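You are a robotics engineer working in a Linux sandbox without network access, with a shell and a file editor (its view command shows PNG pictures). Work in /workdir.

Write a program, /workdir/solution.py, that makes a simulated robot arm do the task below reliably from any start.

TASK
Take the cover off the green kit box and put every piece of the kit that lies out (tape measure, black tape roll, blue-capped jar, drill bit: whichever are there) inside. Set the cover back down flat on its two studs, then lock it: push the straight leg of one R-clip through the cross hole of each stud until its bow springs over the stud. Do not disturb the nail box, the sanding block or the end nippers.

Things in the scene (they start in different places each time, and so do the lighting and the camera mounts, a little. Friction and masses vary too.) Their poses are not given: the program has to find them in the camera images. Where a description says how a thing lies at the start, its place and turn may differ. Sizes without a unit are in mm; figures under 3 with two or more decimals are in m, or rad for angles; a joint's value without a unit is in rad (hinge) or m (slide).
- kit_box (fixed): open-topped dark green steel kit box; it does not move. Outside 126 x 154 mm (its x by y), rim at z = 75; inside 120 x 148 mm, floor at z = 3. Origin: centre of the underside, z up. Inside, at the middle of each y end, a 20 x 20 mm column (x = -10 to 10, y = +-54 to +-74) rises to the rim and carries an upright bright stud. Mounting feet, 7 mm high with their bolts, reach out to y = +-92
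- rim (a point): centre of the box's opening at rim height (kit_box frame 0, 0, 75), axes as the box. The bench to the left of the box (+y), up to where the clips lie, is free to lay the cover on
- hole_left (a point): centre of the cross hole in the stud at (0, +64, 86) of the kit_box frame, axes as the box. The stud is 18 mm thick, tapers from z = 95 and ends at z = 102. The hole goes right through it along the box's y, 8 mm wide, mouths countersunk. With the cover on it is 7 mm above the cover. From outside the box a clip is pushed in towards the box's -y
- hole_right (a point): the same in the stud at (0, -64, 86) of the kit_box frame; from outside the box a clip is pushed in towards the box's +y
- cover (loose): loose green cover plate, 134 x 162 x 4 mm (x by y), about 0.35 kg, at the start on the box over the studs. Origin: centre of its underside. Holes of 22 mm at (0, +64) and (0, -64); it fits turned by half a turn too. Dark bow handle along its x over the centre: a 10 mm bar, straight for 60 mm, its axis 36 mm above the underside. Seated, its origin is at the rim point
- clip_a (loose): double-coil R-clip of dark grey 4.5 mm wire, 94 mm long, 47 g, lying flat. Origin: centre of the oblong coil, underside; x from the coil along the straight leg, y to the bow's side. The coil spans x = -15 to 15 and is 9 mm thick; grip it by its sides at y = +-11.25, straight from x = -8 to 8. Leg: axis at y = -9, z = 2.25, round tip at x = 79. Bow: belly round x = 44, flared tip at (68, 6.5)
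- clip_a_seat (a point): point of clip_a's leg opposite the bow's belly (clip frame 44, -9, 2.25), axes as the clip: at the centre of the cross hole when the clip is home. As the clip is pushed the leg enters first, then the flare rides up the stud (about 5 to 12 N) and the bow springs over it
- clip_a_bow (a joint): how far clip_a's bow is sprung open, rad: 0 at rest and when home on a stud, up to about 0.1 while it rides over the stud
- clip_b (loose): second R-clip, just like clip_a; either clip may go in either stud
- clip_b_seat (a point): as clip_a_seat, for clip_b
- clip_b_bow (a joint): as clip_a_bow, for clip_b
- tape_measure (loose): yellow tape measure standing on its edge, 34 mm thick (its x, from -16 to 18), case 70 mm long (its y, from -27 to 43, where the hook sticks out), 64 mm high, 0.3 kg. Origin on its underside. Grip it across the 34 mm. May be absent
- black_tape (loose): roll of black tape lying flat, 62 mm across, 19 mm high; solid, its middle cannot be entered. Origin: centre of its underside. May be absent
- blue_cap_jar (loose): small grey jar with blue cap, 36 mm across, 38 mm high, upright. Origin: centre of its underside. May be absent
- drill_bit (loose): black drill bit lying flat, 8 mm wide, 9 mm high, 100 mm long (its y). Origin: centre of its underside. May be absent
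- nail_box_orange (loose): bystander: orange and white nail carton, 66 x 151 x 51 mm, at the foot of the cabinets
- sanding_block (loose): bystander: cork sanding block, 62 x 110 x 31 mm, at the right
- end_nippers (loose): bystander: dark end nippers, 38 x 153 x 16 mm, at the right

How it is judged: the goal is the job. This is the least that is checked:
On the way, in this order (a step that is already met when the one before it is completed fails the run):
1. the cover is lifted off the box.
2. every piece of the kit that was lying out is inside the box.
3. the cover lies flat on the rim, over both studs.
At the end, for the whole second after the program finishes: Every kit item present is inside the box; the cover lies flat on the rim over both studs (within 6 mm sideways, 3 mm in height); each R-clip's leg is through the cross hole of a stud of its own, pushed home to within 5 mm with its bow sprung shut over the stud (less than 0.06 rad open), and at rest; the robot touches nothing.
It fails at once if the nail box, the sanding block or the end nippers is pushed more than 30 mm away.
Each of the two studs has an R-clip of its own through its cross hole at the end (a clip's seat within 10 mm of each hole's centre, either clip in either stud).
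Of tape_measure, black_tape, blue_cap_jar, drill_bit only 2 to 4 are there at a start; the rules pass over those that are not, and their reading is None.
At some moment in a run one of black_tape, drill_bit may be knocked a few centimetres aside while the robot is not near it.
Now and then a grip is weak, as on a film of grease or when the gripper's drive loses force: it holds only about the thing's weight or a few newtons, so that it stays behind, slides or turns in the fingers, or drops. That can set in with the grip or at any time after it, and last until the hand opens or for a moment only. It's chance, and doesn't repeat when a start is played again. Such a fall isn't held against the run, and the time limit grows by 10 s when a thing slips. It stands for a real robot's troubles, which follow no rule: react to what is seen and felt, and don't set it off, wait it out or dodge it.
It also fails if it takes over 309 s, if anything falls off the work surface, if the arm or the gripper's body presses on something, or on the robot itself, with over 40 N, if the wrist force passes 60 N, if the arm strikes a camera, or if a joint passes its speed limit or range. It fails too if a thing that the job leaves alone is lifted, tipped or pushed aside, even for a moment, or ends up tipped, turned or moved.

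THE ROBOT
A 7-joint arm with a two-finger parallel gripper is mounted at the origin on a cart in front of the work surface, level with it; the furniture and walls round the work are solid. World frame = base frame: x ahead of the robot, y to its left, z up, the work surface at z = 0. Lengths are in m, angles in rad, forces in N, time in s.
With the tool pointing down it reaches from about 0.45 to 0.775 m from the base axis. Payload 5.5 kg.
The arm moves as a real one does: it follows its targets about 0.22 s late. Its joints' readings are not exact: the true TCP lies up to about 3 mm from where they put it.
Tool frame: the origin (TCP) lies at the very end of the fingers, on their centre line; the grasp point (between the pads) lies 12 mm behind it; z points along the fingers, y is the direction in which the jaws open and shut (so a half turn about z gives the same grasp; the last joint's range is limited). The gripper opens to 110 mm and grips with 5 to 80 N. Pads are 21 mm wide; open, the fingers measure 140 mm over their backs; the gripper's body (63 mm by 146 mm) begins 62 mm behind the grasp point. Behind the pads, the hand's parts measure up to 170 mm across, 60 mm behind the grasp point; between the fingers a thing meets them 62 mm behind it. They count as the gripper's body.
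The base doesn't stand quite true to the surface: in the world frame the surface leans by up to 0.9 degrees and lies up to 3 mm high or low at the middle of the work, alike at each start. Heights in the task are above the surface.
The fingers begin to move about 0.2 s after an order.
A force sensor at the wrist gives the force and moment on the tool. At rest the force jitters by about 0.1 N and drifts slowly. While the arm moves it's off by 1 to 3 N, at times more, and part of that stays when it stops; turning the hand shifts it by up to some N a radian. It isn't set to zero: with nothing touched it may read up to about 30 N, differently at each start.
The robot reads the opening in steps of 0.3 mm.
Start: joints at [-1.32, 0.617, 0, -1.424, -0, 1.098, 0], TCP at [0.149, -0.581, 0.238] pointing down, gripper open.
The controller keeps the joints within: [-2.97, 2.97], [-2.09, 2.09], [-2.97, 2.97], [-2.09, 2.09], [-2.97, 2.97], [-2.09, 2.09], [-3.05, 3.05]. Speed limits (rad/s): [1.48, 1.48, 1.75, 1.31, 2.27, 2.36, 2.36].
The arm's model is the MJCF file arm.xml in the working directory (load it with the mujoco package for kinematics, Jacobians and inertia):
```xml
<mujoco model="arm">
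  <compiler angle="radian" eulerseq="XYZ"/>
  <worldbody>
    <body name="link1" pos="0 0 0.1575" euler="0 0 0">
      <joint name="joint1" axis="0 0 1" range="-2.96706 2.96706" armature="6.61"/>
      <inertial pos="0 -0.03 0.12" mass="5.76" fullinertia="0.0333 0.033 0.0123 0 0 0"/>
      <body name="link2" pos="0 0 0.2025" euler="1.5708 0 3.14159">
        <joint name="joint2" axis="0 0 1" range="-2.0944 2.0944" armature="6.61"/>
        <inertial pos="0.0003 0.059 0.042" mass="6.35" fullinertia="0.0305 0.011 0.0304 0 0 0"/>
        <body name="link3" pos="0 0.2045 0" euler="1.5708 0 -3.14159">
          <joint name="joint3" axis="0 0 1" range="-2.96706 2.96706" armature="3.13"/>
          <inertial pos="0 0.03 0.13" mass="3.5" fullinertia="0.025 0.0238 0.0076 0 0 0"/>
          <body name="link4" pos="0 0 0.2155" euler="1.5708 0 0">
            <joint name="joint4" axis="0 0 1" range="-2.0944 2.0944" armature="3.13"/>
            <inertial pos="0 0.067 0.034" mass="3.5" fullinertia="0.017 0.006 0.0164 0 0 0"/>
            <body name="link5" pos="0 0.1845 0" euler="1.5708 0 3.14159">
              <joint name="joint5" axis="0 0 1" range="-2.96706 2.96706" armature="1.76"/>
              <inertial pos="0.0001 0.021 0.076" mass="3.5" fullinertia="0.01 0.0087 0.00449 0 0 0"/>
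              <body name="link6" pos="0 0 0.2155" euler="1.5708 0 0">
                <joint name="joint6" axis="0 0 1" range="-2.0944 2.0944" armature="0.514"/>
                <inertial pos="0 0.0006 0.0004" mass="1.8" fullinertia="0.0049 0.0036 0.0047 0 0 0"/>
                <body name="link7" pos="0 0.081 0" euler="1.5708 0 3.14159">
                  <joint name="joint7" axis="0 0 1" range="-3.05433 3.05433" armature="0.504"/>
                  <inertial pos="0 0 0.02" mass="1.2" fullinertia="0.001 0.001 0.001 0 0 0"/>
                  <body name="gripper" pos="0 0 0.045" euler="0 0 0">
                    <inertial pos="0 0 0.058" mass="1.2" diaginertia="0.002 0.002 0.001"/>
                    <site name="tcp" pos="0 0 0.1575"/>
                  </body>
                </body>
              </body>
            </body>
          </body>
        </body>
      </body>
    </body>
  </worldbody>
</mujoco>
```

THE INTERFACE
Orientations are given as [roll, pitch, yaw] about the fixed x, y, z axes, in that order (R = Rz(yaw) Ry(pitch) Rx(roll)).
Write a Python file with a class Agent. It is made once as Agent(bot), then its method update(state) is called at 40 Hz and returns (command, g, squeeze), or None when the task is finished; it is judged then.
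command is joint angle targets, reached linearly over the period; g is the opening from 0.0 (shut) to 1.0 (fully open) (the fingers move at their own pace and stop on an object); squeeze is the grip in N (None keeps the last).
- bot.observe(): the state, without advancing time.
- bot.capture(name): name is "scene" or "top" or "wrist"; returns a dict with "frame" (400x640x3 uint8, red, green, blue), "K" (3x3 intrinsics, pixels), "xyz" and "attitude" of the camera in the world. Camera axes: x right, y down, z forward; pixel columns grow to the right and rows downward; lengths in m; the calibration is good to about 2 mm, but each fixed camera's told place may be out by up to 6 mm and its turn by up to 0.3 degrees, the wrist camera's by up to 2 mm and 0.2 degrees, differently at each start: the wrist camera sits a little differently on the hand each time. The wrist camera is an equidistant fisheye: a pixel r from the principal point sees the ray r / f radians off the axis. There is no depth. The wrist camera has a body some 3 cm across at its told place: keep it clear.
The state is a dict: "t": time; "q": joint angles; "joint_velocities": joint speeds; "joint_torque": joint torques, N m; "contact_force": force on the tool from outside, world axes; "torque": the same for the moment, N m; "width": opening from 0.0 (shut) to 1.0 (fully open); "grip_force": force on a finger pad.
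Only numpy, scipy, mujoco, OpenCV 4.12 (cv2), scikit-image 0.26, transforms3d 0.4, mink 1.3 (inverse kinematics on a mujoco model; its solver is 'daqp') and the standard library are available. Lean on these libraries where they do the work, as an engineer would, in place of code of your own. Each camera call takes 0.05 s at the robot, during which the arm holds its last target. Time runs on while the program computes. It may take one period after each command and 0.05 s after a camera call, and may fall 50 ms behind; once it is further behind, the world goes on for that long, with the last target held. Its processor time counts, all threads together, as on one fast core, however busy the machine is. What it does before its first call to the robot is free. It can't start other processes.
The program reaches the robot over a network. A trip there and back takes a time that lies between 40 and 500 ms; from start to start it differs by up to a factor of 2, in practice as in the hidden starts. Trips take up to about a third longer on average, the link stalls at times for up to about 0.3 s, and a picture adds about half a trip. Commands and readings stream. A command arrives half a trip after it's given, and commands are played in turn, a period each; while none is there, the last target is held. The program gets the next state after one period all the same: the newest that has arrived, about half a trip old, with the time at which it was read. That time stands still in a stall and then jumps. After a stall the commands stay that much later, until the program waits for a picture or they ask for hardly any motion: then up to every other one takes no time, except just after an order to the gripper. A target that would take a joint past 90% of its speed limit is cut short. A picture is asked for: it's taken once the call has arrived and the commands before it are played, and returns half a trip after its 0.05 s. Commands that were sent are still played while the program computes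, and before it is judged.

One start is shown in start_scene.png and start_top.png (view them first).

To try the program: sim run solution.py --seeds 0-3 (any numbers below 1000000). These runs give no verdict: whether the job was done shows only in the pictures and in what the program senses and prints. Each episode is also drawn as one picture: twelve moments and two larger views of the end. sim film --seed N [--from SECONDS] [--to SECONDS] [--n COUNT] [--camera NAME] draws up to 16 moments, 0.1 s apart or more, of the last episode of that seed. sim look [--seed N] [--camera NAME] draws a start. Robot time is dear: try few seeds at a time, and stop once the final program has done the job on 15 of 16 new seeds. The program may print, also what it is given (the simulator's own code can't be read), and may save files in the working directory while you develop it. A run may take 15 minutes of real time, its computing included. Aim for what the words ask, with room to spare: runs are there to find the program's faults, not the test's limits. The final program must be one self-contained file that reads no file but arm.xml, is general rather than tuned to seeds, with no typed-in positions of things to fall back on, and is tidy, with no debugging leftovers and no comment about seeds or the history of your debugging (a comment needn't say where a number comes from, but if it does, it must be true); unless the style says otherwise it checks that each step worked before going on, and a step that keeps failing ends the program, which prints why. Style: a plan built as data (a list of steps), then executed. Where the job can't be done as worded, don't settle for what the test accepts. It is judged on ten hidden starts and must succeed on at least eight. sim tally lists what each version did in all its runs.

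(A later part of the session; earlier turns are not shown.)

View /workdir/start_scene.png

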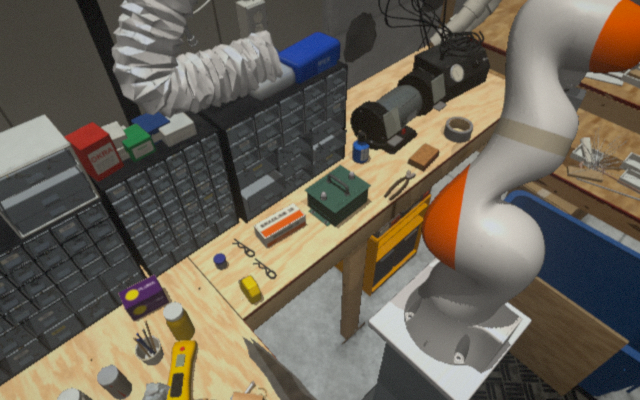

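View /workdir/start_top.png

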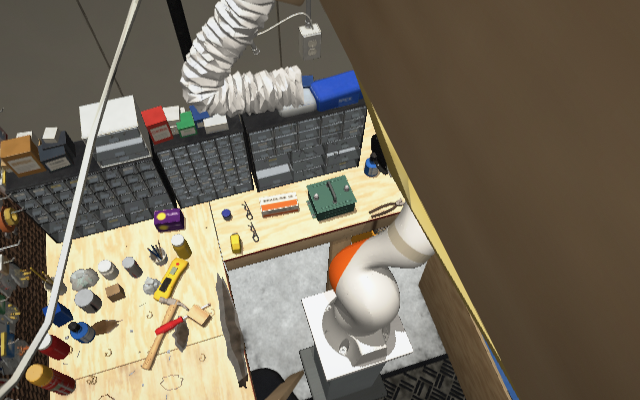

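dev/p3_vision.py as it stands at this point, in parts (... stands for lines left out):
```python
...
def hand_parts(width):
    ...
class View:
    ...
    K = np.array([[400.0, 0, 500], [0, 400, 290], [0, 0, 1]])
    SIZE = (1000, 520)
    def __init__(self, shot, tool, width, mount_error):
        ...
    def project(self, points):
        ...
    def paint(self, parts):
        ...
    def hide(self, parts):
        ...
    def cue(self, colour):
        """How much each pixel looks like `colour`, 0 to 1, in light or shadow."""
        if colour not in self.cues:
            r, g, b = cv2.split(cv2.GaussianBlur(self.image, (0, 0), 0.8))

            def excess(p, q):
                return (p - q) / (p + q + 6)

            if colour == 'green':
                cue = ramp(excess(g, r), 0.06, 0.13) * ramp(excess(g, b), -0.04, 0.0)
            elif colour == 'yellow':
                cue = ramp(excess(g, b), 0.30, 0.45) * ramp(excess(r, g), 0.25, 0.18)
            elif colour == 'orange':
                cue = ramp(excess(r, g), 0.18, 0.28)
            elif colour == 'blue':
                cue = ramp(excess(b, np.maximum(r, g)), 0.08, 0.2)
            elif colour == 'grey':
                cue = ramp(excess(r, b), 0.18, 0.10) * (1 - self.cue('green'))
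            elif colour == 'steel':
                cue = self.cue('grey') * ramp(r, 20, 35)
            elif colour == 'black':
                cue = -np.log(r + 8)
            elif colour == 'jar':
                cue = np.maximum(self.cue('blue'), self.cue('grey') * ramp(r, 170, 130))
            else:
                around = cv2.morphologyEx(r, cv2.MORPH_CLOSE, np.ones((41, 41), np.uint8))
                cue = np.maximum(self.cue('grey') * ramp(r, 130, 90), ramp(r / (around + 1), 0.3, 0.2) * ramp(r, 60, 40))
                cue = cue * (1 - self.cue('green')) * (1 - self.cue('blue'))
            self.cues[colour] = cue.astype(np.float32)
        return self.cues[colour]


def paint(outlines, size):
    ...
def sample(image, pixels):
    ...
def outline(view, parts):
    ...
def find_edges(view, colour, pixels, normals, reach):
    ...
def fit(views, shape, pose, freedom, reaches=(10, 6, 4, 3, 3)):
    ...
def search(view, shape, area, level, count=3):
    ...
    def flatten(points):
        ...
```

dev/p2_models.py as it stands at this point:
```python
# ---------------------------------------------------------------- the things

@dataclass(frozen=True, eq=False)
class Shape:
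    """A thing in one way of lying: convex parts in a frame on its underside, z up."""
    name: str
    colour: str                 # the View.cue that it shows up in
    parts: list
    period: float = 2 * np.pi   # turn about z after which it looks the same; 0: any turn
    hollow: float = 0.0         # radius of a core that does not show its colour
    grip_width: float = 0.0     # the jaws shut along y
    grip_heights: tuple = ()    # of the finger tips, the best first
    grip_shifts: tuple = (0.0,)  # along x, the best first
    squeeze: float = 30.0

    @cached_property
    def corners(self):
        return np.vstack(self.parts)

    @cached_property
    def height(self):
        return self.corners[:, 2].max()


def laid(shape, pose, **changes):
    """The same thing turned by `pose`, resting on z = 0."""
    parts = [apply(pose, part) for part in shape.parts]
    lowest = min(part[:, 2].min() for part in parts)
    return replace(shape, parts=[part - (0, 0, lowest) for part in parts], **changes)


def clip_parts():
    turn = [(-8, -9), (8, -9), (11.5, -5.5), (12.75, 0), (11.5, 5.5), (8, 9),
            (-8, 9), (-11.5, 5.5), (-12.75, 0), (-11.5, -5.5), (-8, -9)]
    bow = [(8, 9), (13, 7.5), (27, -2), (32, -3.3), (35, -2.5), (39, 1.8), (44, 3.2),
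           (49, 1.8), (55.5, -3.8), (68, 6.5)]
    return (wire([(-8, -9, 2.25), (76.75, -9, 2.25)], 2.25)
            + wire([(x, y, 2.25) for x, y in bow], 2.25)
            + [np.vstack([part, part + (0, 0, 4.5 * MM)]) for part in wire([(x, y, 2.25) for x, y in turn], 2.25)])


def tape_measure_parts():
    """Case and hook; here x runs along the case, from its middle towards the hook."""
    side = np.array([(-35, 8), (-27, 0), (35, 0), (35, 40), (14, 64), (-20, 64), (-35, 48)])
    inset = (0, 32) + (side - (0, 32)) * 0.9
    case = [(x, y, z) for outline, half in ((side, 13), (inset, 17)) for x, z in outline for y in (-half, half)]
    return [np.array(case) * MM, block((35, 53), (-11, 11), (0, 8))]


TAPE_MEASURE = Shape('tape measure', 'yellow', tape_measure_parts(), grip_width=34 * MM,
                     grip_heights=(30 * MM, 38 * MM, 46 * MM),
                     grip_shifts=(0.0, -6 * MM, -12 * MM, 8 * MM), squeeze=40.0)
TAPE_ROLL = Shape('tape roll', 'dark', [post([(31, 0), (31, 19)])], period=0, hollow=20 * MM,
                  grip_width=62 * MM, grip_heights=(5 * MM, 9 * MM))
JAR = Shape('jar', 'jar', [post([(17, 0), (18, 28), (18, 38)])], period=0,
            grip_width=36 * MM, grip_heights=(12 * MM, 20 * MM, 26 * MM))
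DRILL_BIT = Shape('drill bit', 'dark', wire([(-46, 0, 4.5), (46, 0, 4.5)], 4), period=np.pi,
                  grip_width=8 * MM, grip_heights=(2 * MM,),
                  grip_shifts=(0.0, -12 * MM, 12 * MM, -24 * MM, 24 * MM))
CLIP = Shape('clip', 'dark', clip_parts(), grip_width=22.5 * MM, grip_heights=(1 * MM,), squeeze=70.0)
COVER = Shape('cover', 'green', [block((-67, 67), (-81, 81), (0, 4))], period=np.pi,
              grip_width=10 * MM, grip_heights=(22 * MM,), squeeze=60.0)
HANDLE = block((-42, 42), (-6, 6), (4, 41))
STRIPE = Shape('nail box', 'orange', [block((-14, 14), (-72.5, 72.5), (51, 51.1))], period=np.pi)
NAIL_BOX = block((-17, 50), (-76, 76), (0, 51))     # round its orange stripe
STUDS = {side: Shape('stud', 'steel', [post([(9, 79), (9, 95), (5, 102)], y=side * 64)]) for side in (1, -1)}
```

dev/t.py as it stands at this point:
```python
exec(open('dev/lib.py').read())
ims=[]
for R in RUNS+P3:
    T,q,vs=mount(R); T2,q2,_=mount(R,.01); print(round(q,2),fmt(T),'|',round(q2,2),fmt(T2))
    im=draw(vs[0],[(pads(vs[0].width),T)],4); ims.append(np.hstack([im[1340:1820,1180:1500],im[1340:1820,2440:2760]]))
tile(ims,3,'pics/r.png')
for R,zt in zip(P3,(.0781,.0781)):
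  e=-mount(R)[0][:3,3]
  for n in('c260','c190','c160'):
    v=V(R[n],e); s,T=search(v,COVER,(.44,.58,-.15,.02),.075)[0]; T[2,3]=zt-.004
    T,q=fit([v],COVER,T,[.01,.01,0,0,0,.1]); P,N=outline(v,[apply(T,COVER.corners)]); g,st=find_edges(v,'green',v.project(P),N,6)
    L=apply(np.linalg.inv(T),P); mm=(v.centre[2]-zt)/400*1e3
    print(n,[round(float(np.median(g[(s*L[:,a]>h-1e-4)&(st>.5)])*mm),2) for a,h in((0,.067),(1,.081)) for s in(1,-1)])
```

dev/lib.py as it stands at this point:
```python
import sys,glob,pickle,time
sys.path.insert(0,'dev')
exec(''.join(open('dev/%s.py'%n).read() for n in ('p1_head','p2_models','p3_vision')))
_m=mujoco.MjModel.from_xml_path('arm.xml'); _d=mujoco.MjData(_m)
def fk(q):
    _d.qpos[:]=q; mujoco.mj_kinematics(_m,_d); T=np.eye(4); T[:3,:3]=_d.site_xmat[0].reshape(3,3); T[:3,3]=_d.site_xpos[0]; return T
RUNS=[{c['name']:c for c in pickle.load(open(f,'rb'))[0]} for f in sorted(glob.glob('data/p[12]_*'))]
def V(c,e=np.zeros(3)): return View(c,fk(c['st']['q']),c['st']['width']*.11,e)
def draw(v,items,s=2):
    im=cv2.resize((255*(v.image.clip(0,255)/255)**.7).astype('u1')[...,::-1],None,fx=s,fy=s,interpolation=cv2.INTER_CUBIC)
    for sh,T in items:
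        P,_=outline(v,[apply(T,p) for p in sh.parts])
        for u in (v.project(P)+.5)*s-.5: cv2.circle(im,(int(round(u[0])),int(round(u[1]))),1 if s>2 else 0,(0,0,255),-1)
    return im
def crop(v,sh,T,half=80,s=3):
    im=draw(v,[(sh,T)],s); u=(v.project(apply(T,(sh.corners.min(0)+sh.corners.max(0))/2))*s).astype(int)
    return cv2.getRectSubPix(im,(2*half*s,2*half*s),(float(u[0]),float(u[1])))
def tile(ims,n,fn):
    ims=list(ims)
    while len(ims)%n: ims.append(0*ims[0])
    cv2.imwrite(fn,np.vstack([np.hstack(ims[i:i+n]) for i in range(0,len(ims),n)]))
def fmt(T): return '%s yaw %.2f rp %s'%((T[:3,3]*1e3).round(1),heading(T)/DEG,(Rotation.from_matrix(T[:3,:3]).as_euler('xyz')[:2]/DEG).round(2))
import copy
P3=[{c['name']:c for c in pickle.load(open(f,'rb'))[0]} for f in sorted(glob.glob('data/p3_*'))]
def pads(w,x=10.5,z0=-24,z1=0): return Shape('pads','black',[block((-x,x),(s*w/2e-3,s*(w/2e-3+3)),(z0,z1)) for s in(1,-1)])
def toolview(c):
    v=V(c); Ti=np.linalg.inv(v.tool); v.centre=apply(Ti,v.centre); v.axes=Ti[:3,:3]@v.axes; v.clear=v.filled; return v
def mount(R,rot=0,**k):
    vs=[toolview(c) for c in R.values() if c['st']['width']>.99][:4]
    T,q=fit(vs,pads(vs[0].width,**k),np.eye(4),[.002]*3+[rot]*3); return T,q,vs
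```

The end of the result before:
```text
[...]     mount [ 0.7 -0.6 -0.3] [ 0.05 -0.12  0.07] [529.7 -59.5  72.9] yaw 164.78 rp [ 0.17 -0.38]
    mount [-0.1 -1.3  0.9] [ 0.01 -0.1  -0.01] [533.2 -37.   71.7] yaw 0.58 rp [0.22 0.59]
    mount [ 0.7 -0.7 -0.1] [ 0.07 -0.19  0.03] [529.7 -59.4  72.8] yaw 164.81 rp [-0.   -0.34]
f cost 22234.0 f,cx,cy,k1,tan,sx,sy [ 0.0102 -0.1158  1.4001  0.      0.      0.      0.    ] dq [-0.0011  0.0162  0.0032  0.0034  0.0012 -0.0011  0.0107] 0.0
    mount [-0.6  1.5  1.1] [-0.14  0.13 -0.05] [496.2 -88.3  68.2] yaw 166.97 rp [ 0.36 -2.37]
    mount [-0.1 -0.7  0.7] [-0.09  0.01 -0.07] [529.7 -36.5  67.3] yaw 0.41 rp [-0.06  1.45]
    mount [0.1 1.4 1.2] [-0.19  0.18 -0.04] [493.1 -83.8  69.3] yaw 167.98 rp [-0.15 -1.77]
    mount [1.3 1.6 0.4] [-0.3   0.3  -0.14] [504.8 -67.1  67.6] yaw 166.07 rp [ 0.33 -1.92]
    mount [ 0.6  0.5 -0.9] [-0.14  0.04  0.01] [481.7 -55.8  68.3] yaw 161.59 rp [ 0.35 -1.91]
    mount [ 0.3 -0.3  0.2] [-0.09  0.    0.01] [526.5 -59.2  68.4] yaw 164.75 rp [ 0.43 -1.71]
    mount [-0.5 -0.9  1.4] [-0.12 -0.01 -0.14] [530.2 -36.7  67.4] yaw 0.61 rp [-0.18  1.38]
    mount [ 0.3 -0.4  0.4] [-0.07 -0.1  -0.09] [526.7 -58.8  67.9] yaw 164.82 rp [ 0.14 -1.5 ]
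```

```bash
cd /workdir; python - <<'E'
s=open('dev/p3_vision.py').read()
a=s.index("                around = cv2.morph"); b=s.index("                cue = cue * (1 - self.cue('green'))")
s=s[:a]+"""                around = cv2.morphologyEx(r, cv2.MORPH_CLOSE, np.ones((41, 41), np.uint8)) + 1
                cue = np.maximum.reduce([self.cue('grey') * ramp(r, 130, 90),
                                         ramp(r / around, 0.65, 0.5) * ramp(excess(r, b), 0.26, 0.20),
                                         ramp(r / around, 0.3, 0.2) * ramp(r, 60, 40)])
"""+s[b:]
s=s.replace("cue = ramp(excess(g, r), 0.06, 0.13) * ramp(excess(g, b), -0.04, 0.0)","cue = ramp(excess(g, r), 0.03, 0.09) * ramp(excess(g, b), -0.02, 0.02) * ramp(g, 215, 195)")
open('dev/p3_vision.py','w').write(s)
s=open('dev/p2_models.py').read()
s=s.replace("block((-67, 67), (-81, 81), (0, 4))","block((-69, 69), (-83, 83), (0, 4))")
open('dev/p2_models.py','w').write(s)
s=open('dev/lib.py').read().replace("z0=-24,z1=0","z0=-26.5,z1=-2.5"); open('dev/lib.py','w').write(s)
E
cat > dev/t.py <<'E'
exec(open('dev/lib.py').read())
ims=[];cues=[]
for R in P3:
    e=-mount(R)[0][:3,3]
    for n in('c260','c190','c160'):
        v=V(R[n],e); s,T=search(v,COVER,(.44,.58,-.15,.02),.075)[0]; T,q=fit([v],COVER,T,[.01,.01,.005,.01,.01,.1]); print(n,fmt(T))
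for R in RUNS:
    e=-mount(R)[0][:3,3]; v=V(R['items'],e); w=V(R['low'],e); m=V(R['mid'],e); c=V(R['clips'],e)
    cues.append(cv2.resize(np.dstack([v.cue('green'),v.cue('yellow'),v.cue('dark')])*255,None,fx=.8,fy=.8).astype('u1'))
    print(e.round(4))
    for sh in(TAPE_MEASURE,TAPE_ROLL,JAR,DRILL_BIT,CLIP):
        t=time.process_time(); s,T=search(v,sh,(.39,.62,.19,.50),0)[0]; t1=time.process_time()
        T,q=fit([v,w,c],sh,T,[.01,.01,.004,0,0,.2 if sh.period else 0],(6,4,3,3,3)); print(sh.name,round(s,2),round(q,2),fmt(T),round(t1-t,2),round(time.process_time()-t1,2))
        ims.append(crop(v,sh,T,80,2))
tile(ims,5,'pics/r.png'); tile(cues,2,'pics/r2.png')
E
OMP_NUM_THREADS=1 python dev/t.py
```

View /workdir/pics/r.png

View /workdir/pics/r2.png

```text
c260 [531.2 -38.1  71.5] yaw 0.95 rp [0.02 0.17]
c190 [531.4 -37.7  71.7] yaw 0.97 rp [-0.06  0.33]
c160 [531.4 -37.6  71.8] yaw 0.98 rp [0.01 0.4 ]
c260 [527.3 -60.7  71.7] yaw 165.27 rp [ 0.05 -0.09]
c190 [527.6 -60.2  71.8] yaw 165.27 rp [ 0.18 -0.18]
c160 [527.7 -60.   71.9] yaw 165.27 rp [ 0.24 -0.29]
[-0.0005  0.0008  0.0008]
tape measure 0.69 0.24 [ 5.432e+02  4.680e+02 -1.000e-01] yaw 161.56 rp [0. 0.] 0.13 0.06
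tape roll 0.77 0.84 [530.6 331.8  -4.2] yaw 0.00 rp [0. 0.] 0.01 0.13
jar 0.68 0.79 [416.6 340.   -0.9] yaw 0.00 rp [0. 0.] 0.01 0.04
drill bit 0.75 0.93 [415.7 424.8   0.8] yaw 6.72 rp [0. 0.] 0.06 0.03
clip 0.61 0.95 [ 4.230e+02  2.486e+02 -1.000e-01] yaw -3.39 rp [0. 0.] 0.16 0.09
[-0.0002 -0.0012  0.0006]
tape measure 0.85 0.65 [428.7 333.9   0. ] yaw -168.37 rp [0. 0.] 0.13 0.05
tape roll 0.79 0.81 [432.  434.5  -3.3] yaw 0.00 rp [0. 0.] 0.01 0.13
jar 0.78 0.72 [519.9 477.   -1.9] yaw 0.00 rp [0. 0.] 0.01 0.04
drill bit 0.36 0.13 [5.980e+02 2.302e+02 1.000e-01] yaw 2.23 rp [0. 0.] 0.06 0.03
clip 0.5 0.91 [441.4 211.5   0.6] yaw 8.23 rp [0. 0.] 0.17 0.1
[0.0004 0.0009 0.0016]
tape measure 0.61 0.6 [584.3 300.5  -2.2] yaw -169.35 rp [0. 0.] 0.12 0.05
tape roll 0.72 0.8 [400.8 413.4  -6. ] yaw 0.00 rp [0. 0.] 0.01 0.12
jar 0.25 0.12 [521.7 238.5  -1.1] yaw 0.00 rp [0. 0.] 0.01 0.04
drill bit 0.79 0.98 [490.  305.8   0. ] yaw 0.05 rp [0. 0.] 0.06 0.03
clip 0.64 0.97 [409.7 215.6   0.5] yaw 8.61 rp [0. 0.] 0.16 0.09
[ 0.0019  0.0007 -0.0008]
tape measure 0.82 0.59 [546.4 348.2  -4.2] yaw 172.79 rp [0. 0.] 0.14 0.06
tape roll 0.79 0.82 [477.  442.4  -3.9] yaw 0.00 rp [0. 0.] 0.01 0.12
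jar 0.44 0.2 [584.9 238.6   0.8] yaw 0.00 rp [0. 0.] 0.01 0.04
drill bit 0.38 0.51 [579.7 283.   -1. ] yaw 8.67 rp [0. 0.] 0.07 0.03
clip 0.7 0.95 [5.405e+02 2.844e+02 1.000e-01] yaw 8.12 rp [0. 0.] 0.18 0.1
[ 0.0009  0.0003 -0.0014]
tape measure 0.31 0.18 [466.8 511.3   4.4] yaw -79.18 rp [0. 0.] 0.12 0.05
tape roll 0.22 0.1 [5.950e+02 2.392e+02 2.000e-01] yaw 0.00 rp [0. 0.] 0.01 0.12
jar 0.77 0.83 [513.9 468.7  -2.7] yaw 0.00 rp [0. 0.] 0.01 0.04
drill bit 0.69 0.97 [5.394e+02 3.721e+02 1.000e-01] yaw 12.84 rp [0. 0.] 0.06 0.04
clip 0.71 0.95 [5.214e+02 3.145e+02 1.000e-01] yaw 15.35 rp [0. 0.] 0.16 0.1
[ 0.0005 -0.0003  0.0006]
tape measure 0.83 0.57 [533.1 350.1  -4.3] yaw 173.57 rp [0. 0.] 0.12 0.05
tape roll 0.75 0.92 [407.8 456.2  -4. ] yaw 0.00 rp [0. 0.] 0.01 0.13
jar 0.54 0.17 [588.4 207.8  -1.8] yaw 0.00 rp [0. 0.] 0.01 0.04
drill bit 0.81 0.99 [4.522e+02 3.387e+02 2.000e-01] yaw 164.09 rp [0. 0.] 0.06 0.03
clip 0.66 0.95 [ 5.265e+02  2.795e+02 -2.000e-01] yaw 4.84 rp [0. 0.] 0.17 0.1
```

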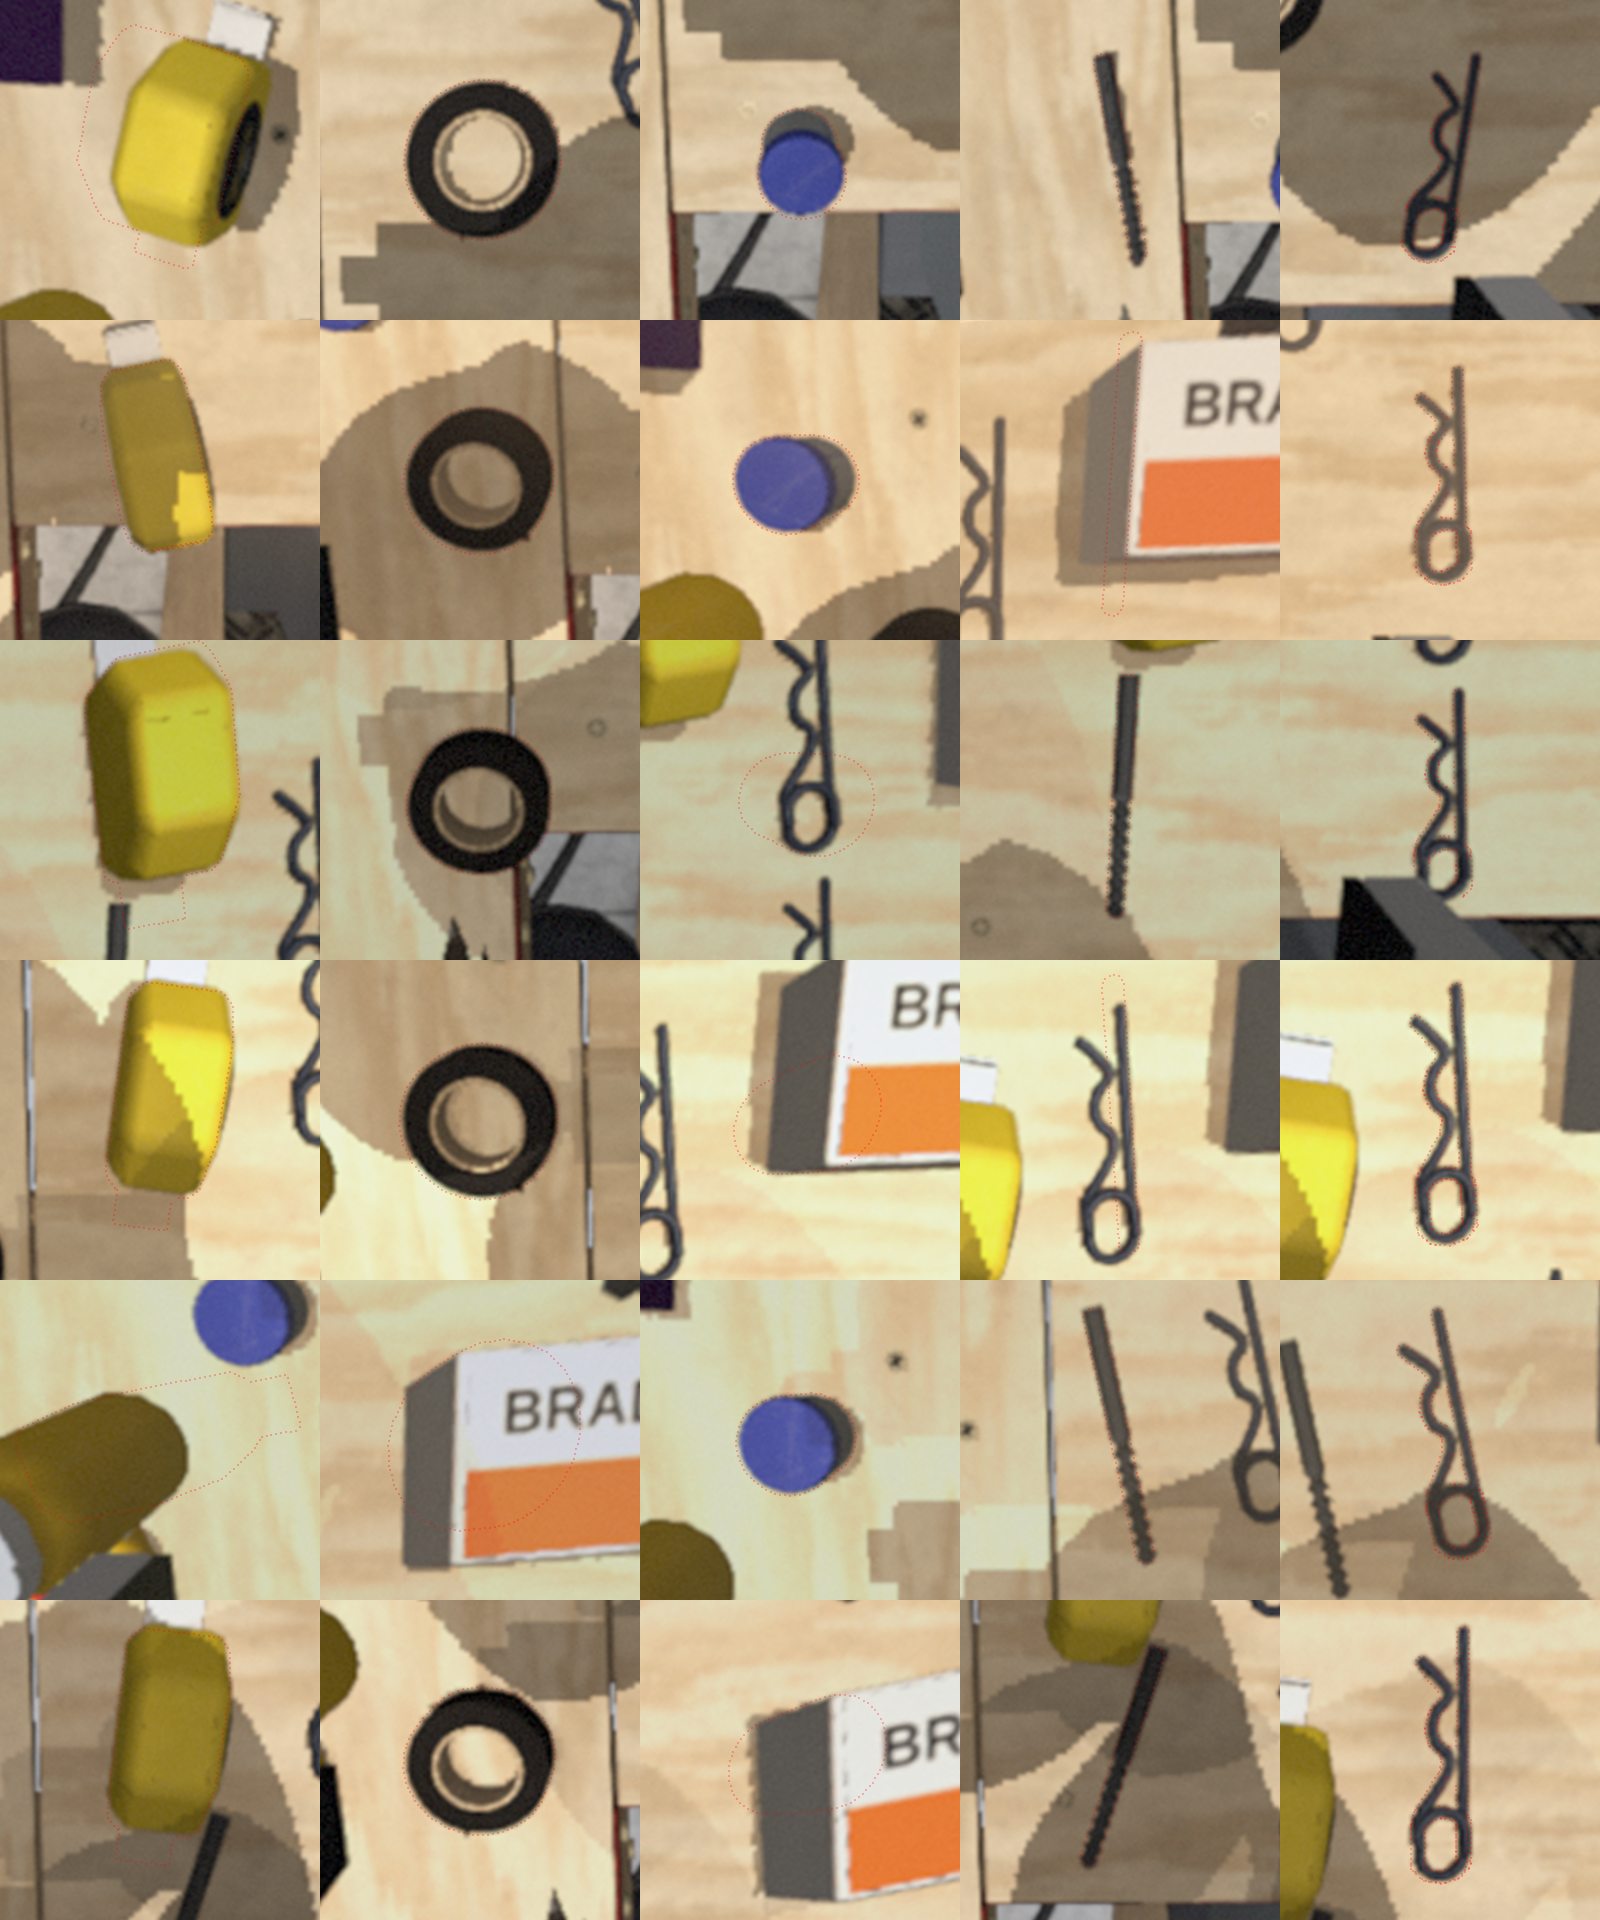

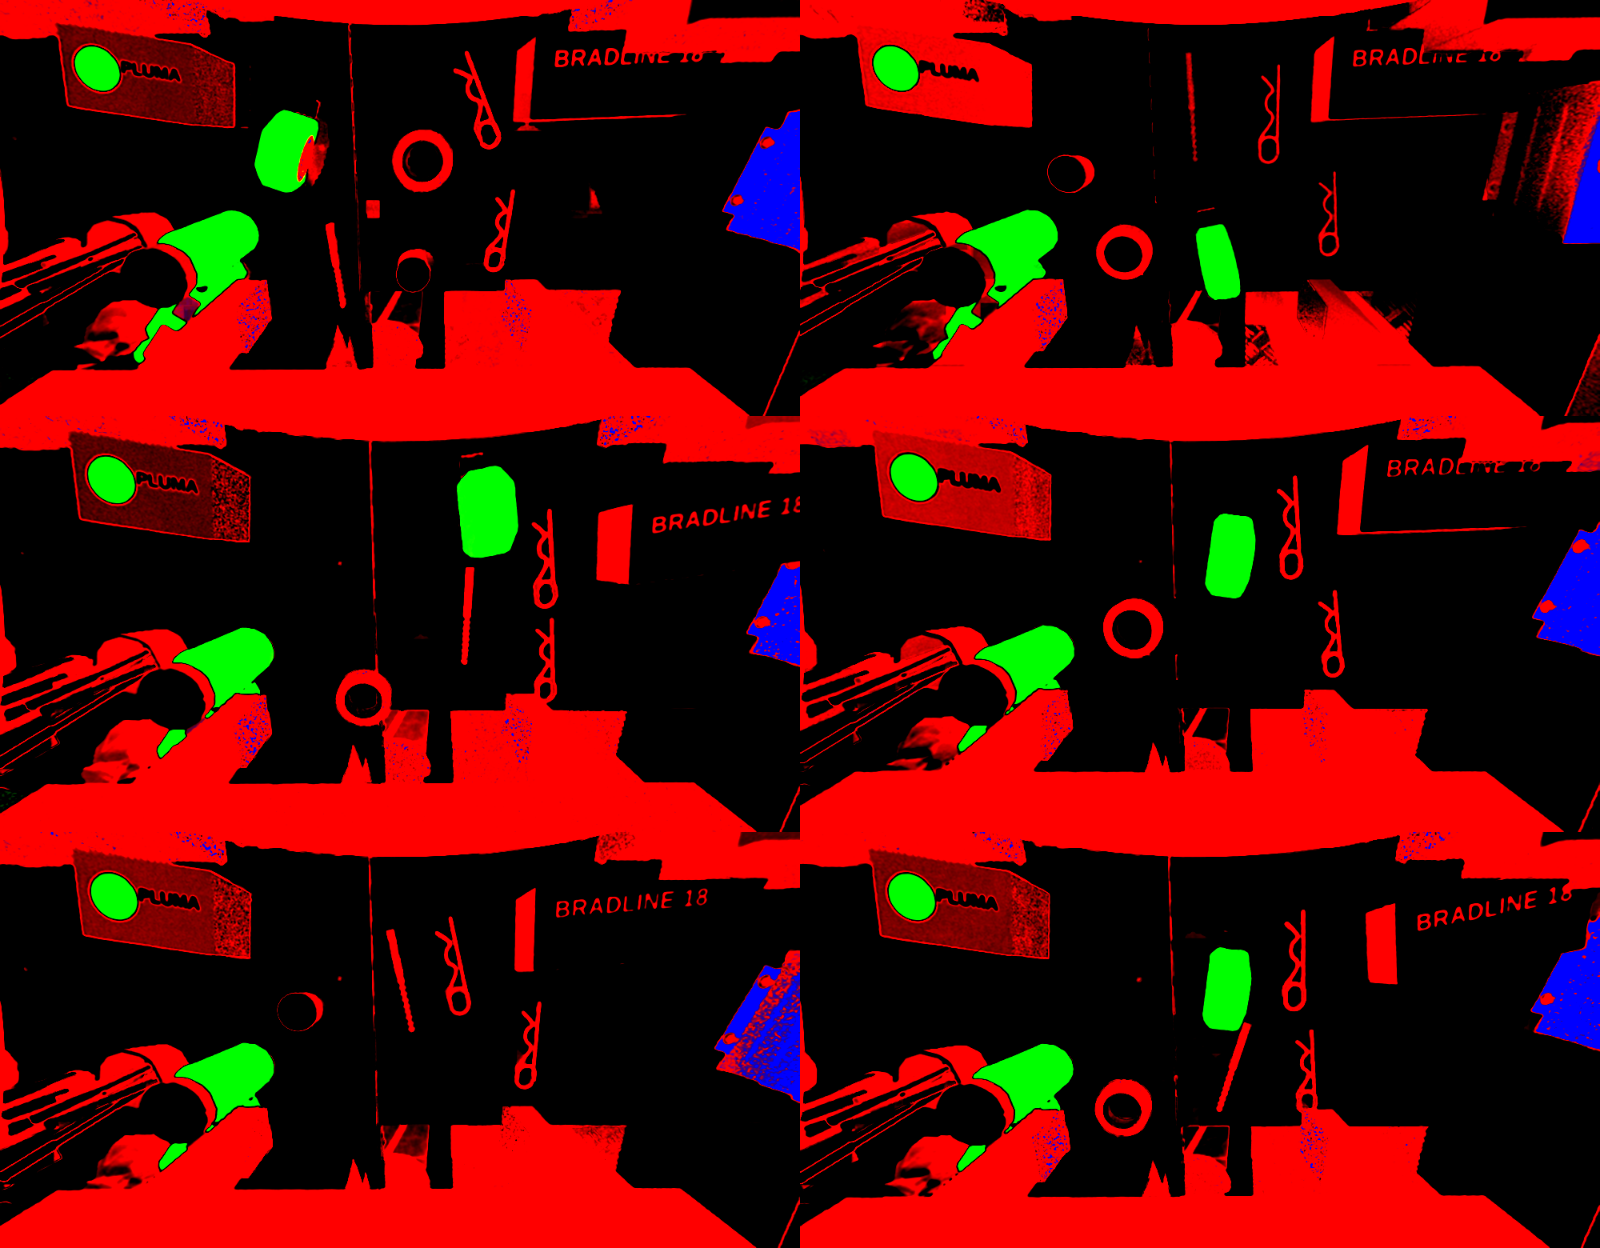

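```bash
cd /workdir; cat > dev/t.py <<'E'
exec(open('dev/lib.py').read())
from scipy.optimize import least_squares
from skimage import measure
init={0:(.543,.462,-18),1:(.4287,.3339,11),2:(.584,.30,10),3:(.546,.348,-7),5:(.533,.35,-7)}
def case(p):
    side=p[:16].reshape(8,2); ins=(0,32)+(side-(0,32))*p[18]
    return np.array([(x,y,z) for o,h in((side,p[16]),(ins,p[17])) for x,z in o for y in(-h,h)])*MM
p0=np.r_[np.array([(-35,10),(-25,0),(35,0),(35,20),(30,45),(10,64),(-22,64),(-35,45)]).ravel(),13,16.5,.9]
obs=[]
for i,(x,y,a) in init.items():
    R=RUNS[i]; e=-mount(R)[0][:3,3]
    for n in('mid','items','clips','low'):
        v=V(R[n],e); c=v.cue('yellow'); u=v.project(np.array([x,y,.05]))
        lab=measure.label(c>.5); m=lab[int(np.clip(u[1],0,519)),int(np.clip(u[0],0,999))]
        if m==0: continue
        M=(lab==m).astype('u1'); cnt=max(cv2.findContours(M,cv2.RETR_EXTERNAL,cv2.CHAIN_APPROX_NONE)[0],key=len); hull=cv2.convexHull(cnt)
        ok=cv2.erode(v.clear.astype('u1'),np.ones((5,5),'u1'))
        P=np.array([q for q in cnt[::4,0] if ok[q[1],q[0]] and cv2.pointPolygonTest(hull,(float(q[0]),float(q[1])),True)<1.5],float)
        obs.append((i,v,P))
keys=list(init)
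def f(x):
    r=[(x[:19]-p0)/np.r_[[8]*16,2,2,.1]]; C=case(x)
    for i,v,P in obs:
        k=19+3*keys.index(i); h=cv2.convexHull(v.project(apply(frame((x[k]*MM,x[k+1]*MM,0),x[k+2]*DEG),C)).astype('f4'))
        r.append([cv2.pointPolygonTest(h,tuple(q),True)-1 for q in P])
    return np.concatenate(r)
x0=np.r_[p0,np.concatenate([(a*1e3,b*1e3,c) for a,b,c in init.values()])]
def jac(x):
    e=f(x); return np.array([(f(x+d*h)-e)/h for d,h in zip(np.eye(len(x)),np.r_[[.1]*18,.003,[.1]*15])]).T
r=least_squares(f,x0,jac,loss='soft_l1',max_nfev=40); print(r.x[:16].reshape(8,2).round(1).tolist(),r.x[16:].round(2),np.median(abs(r.fun)))
ims=[]
for i,v,P in obs:
    k=19+3*keys.index(i); x=r.x; ims.append(crop(v,Shape('t','yellow',[case(x),block((35,53),(-11,11),(0,6))]),frame((x[k]*MM,x[k+1]*MM,0),x[k+2]*DEG),100,2))
tile(ims[:16],4,'pics/r.png')
# clip close-up
ims=[]
for R in (P3[1]['k100'],RUNS[3]['clips'],RUNS[0]['clips']):
    v=V(R); s,T=search(v,CLIP,(.39,.62,.19,.50),0)[0]; T,q=fit([v],CLIP,T,[.01,.01,.0,0,0,.2],(6,4,3,3,3)); ims.append(crop(v,CLIP,T,90,6)[:,270:810])
tile(ims,3,'pics/r2.png')
E
OMP_NUM_THREADS=1 python dev/t.py
```

View /workdir/pics/r.png

View /workdir/pics/r2.png

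```text
[[-43.1, 5.9], [-37.6, -0.5], [23.2, -1.1], [26.8, 30.8], [17.9, 44.2], [7.1, 60.5], [-28.9, 62.8], [-43.3, 45.0]] [ 12.77  17.75   0.78 548.73 455.54 -17.42 437.7  335.27  12.24 592.8
 301.68   9.46 556.26 346.44  -7.86 543.   348.28  -6.78] 0.8345657818796886
```

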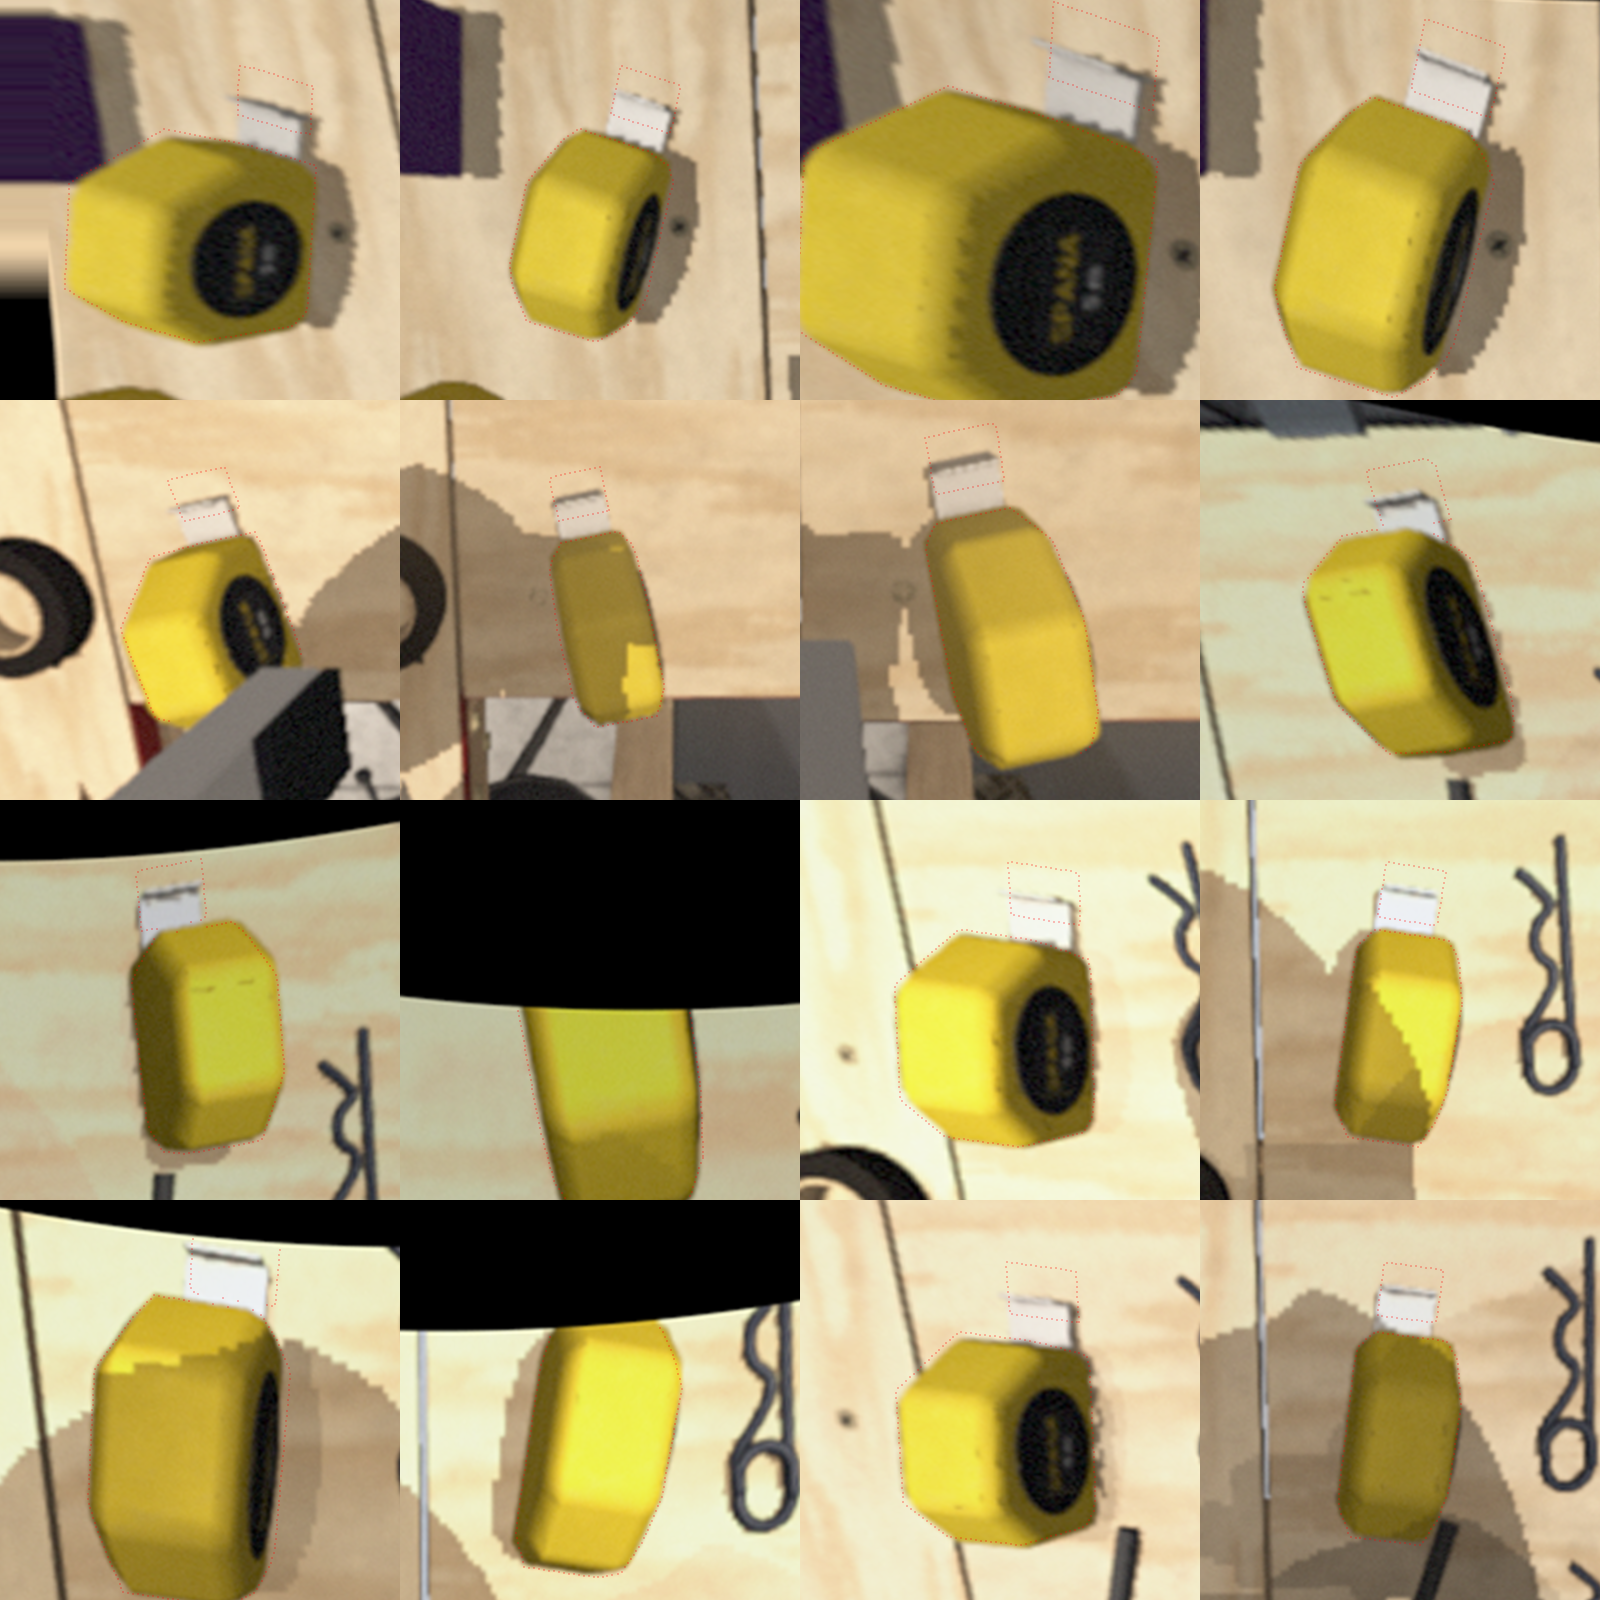

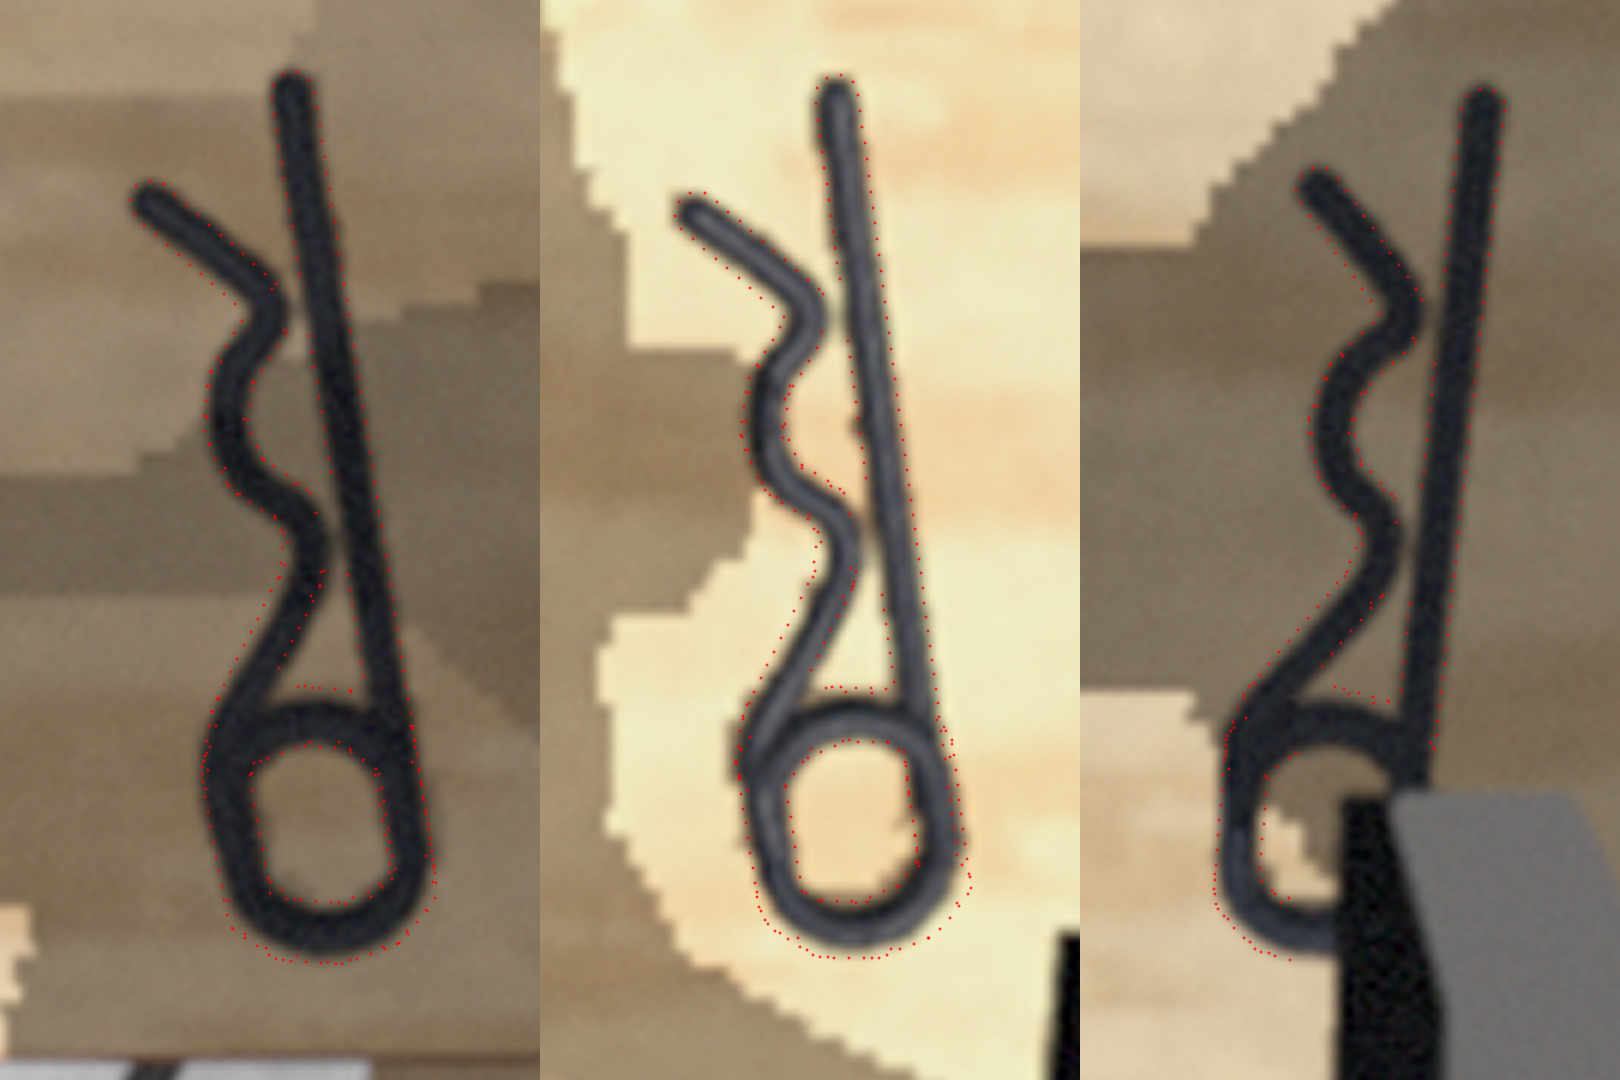

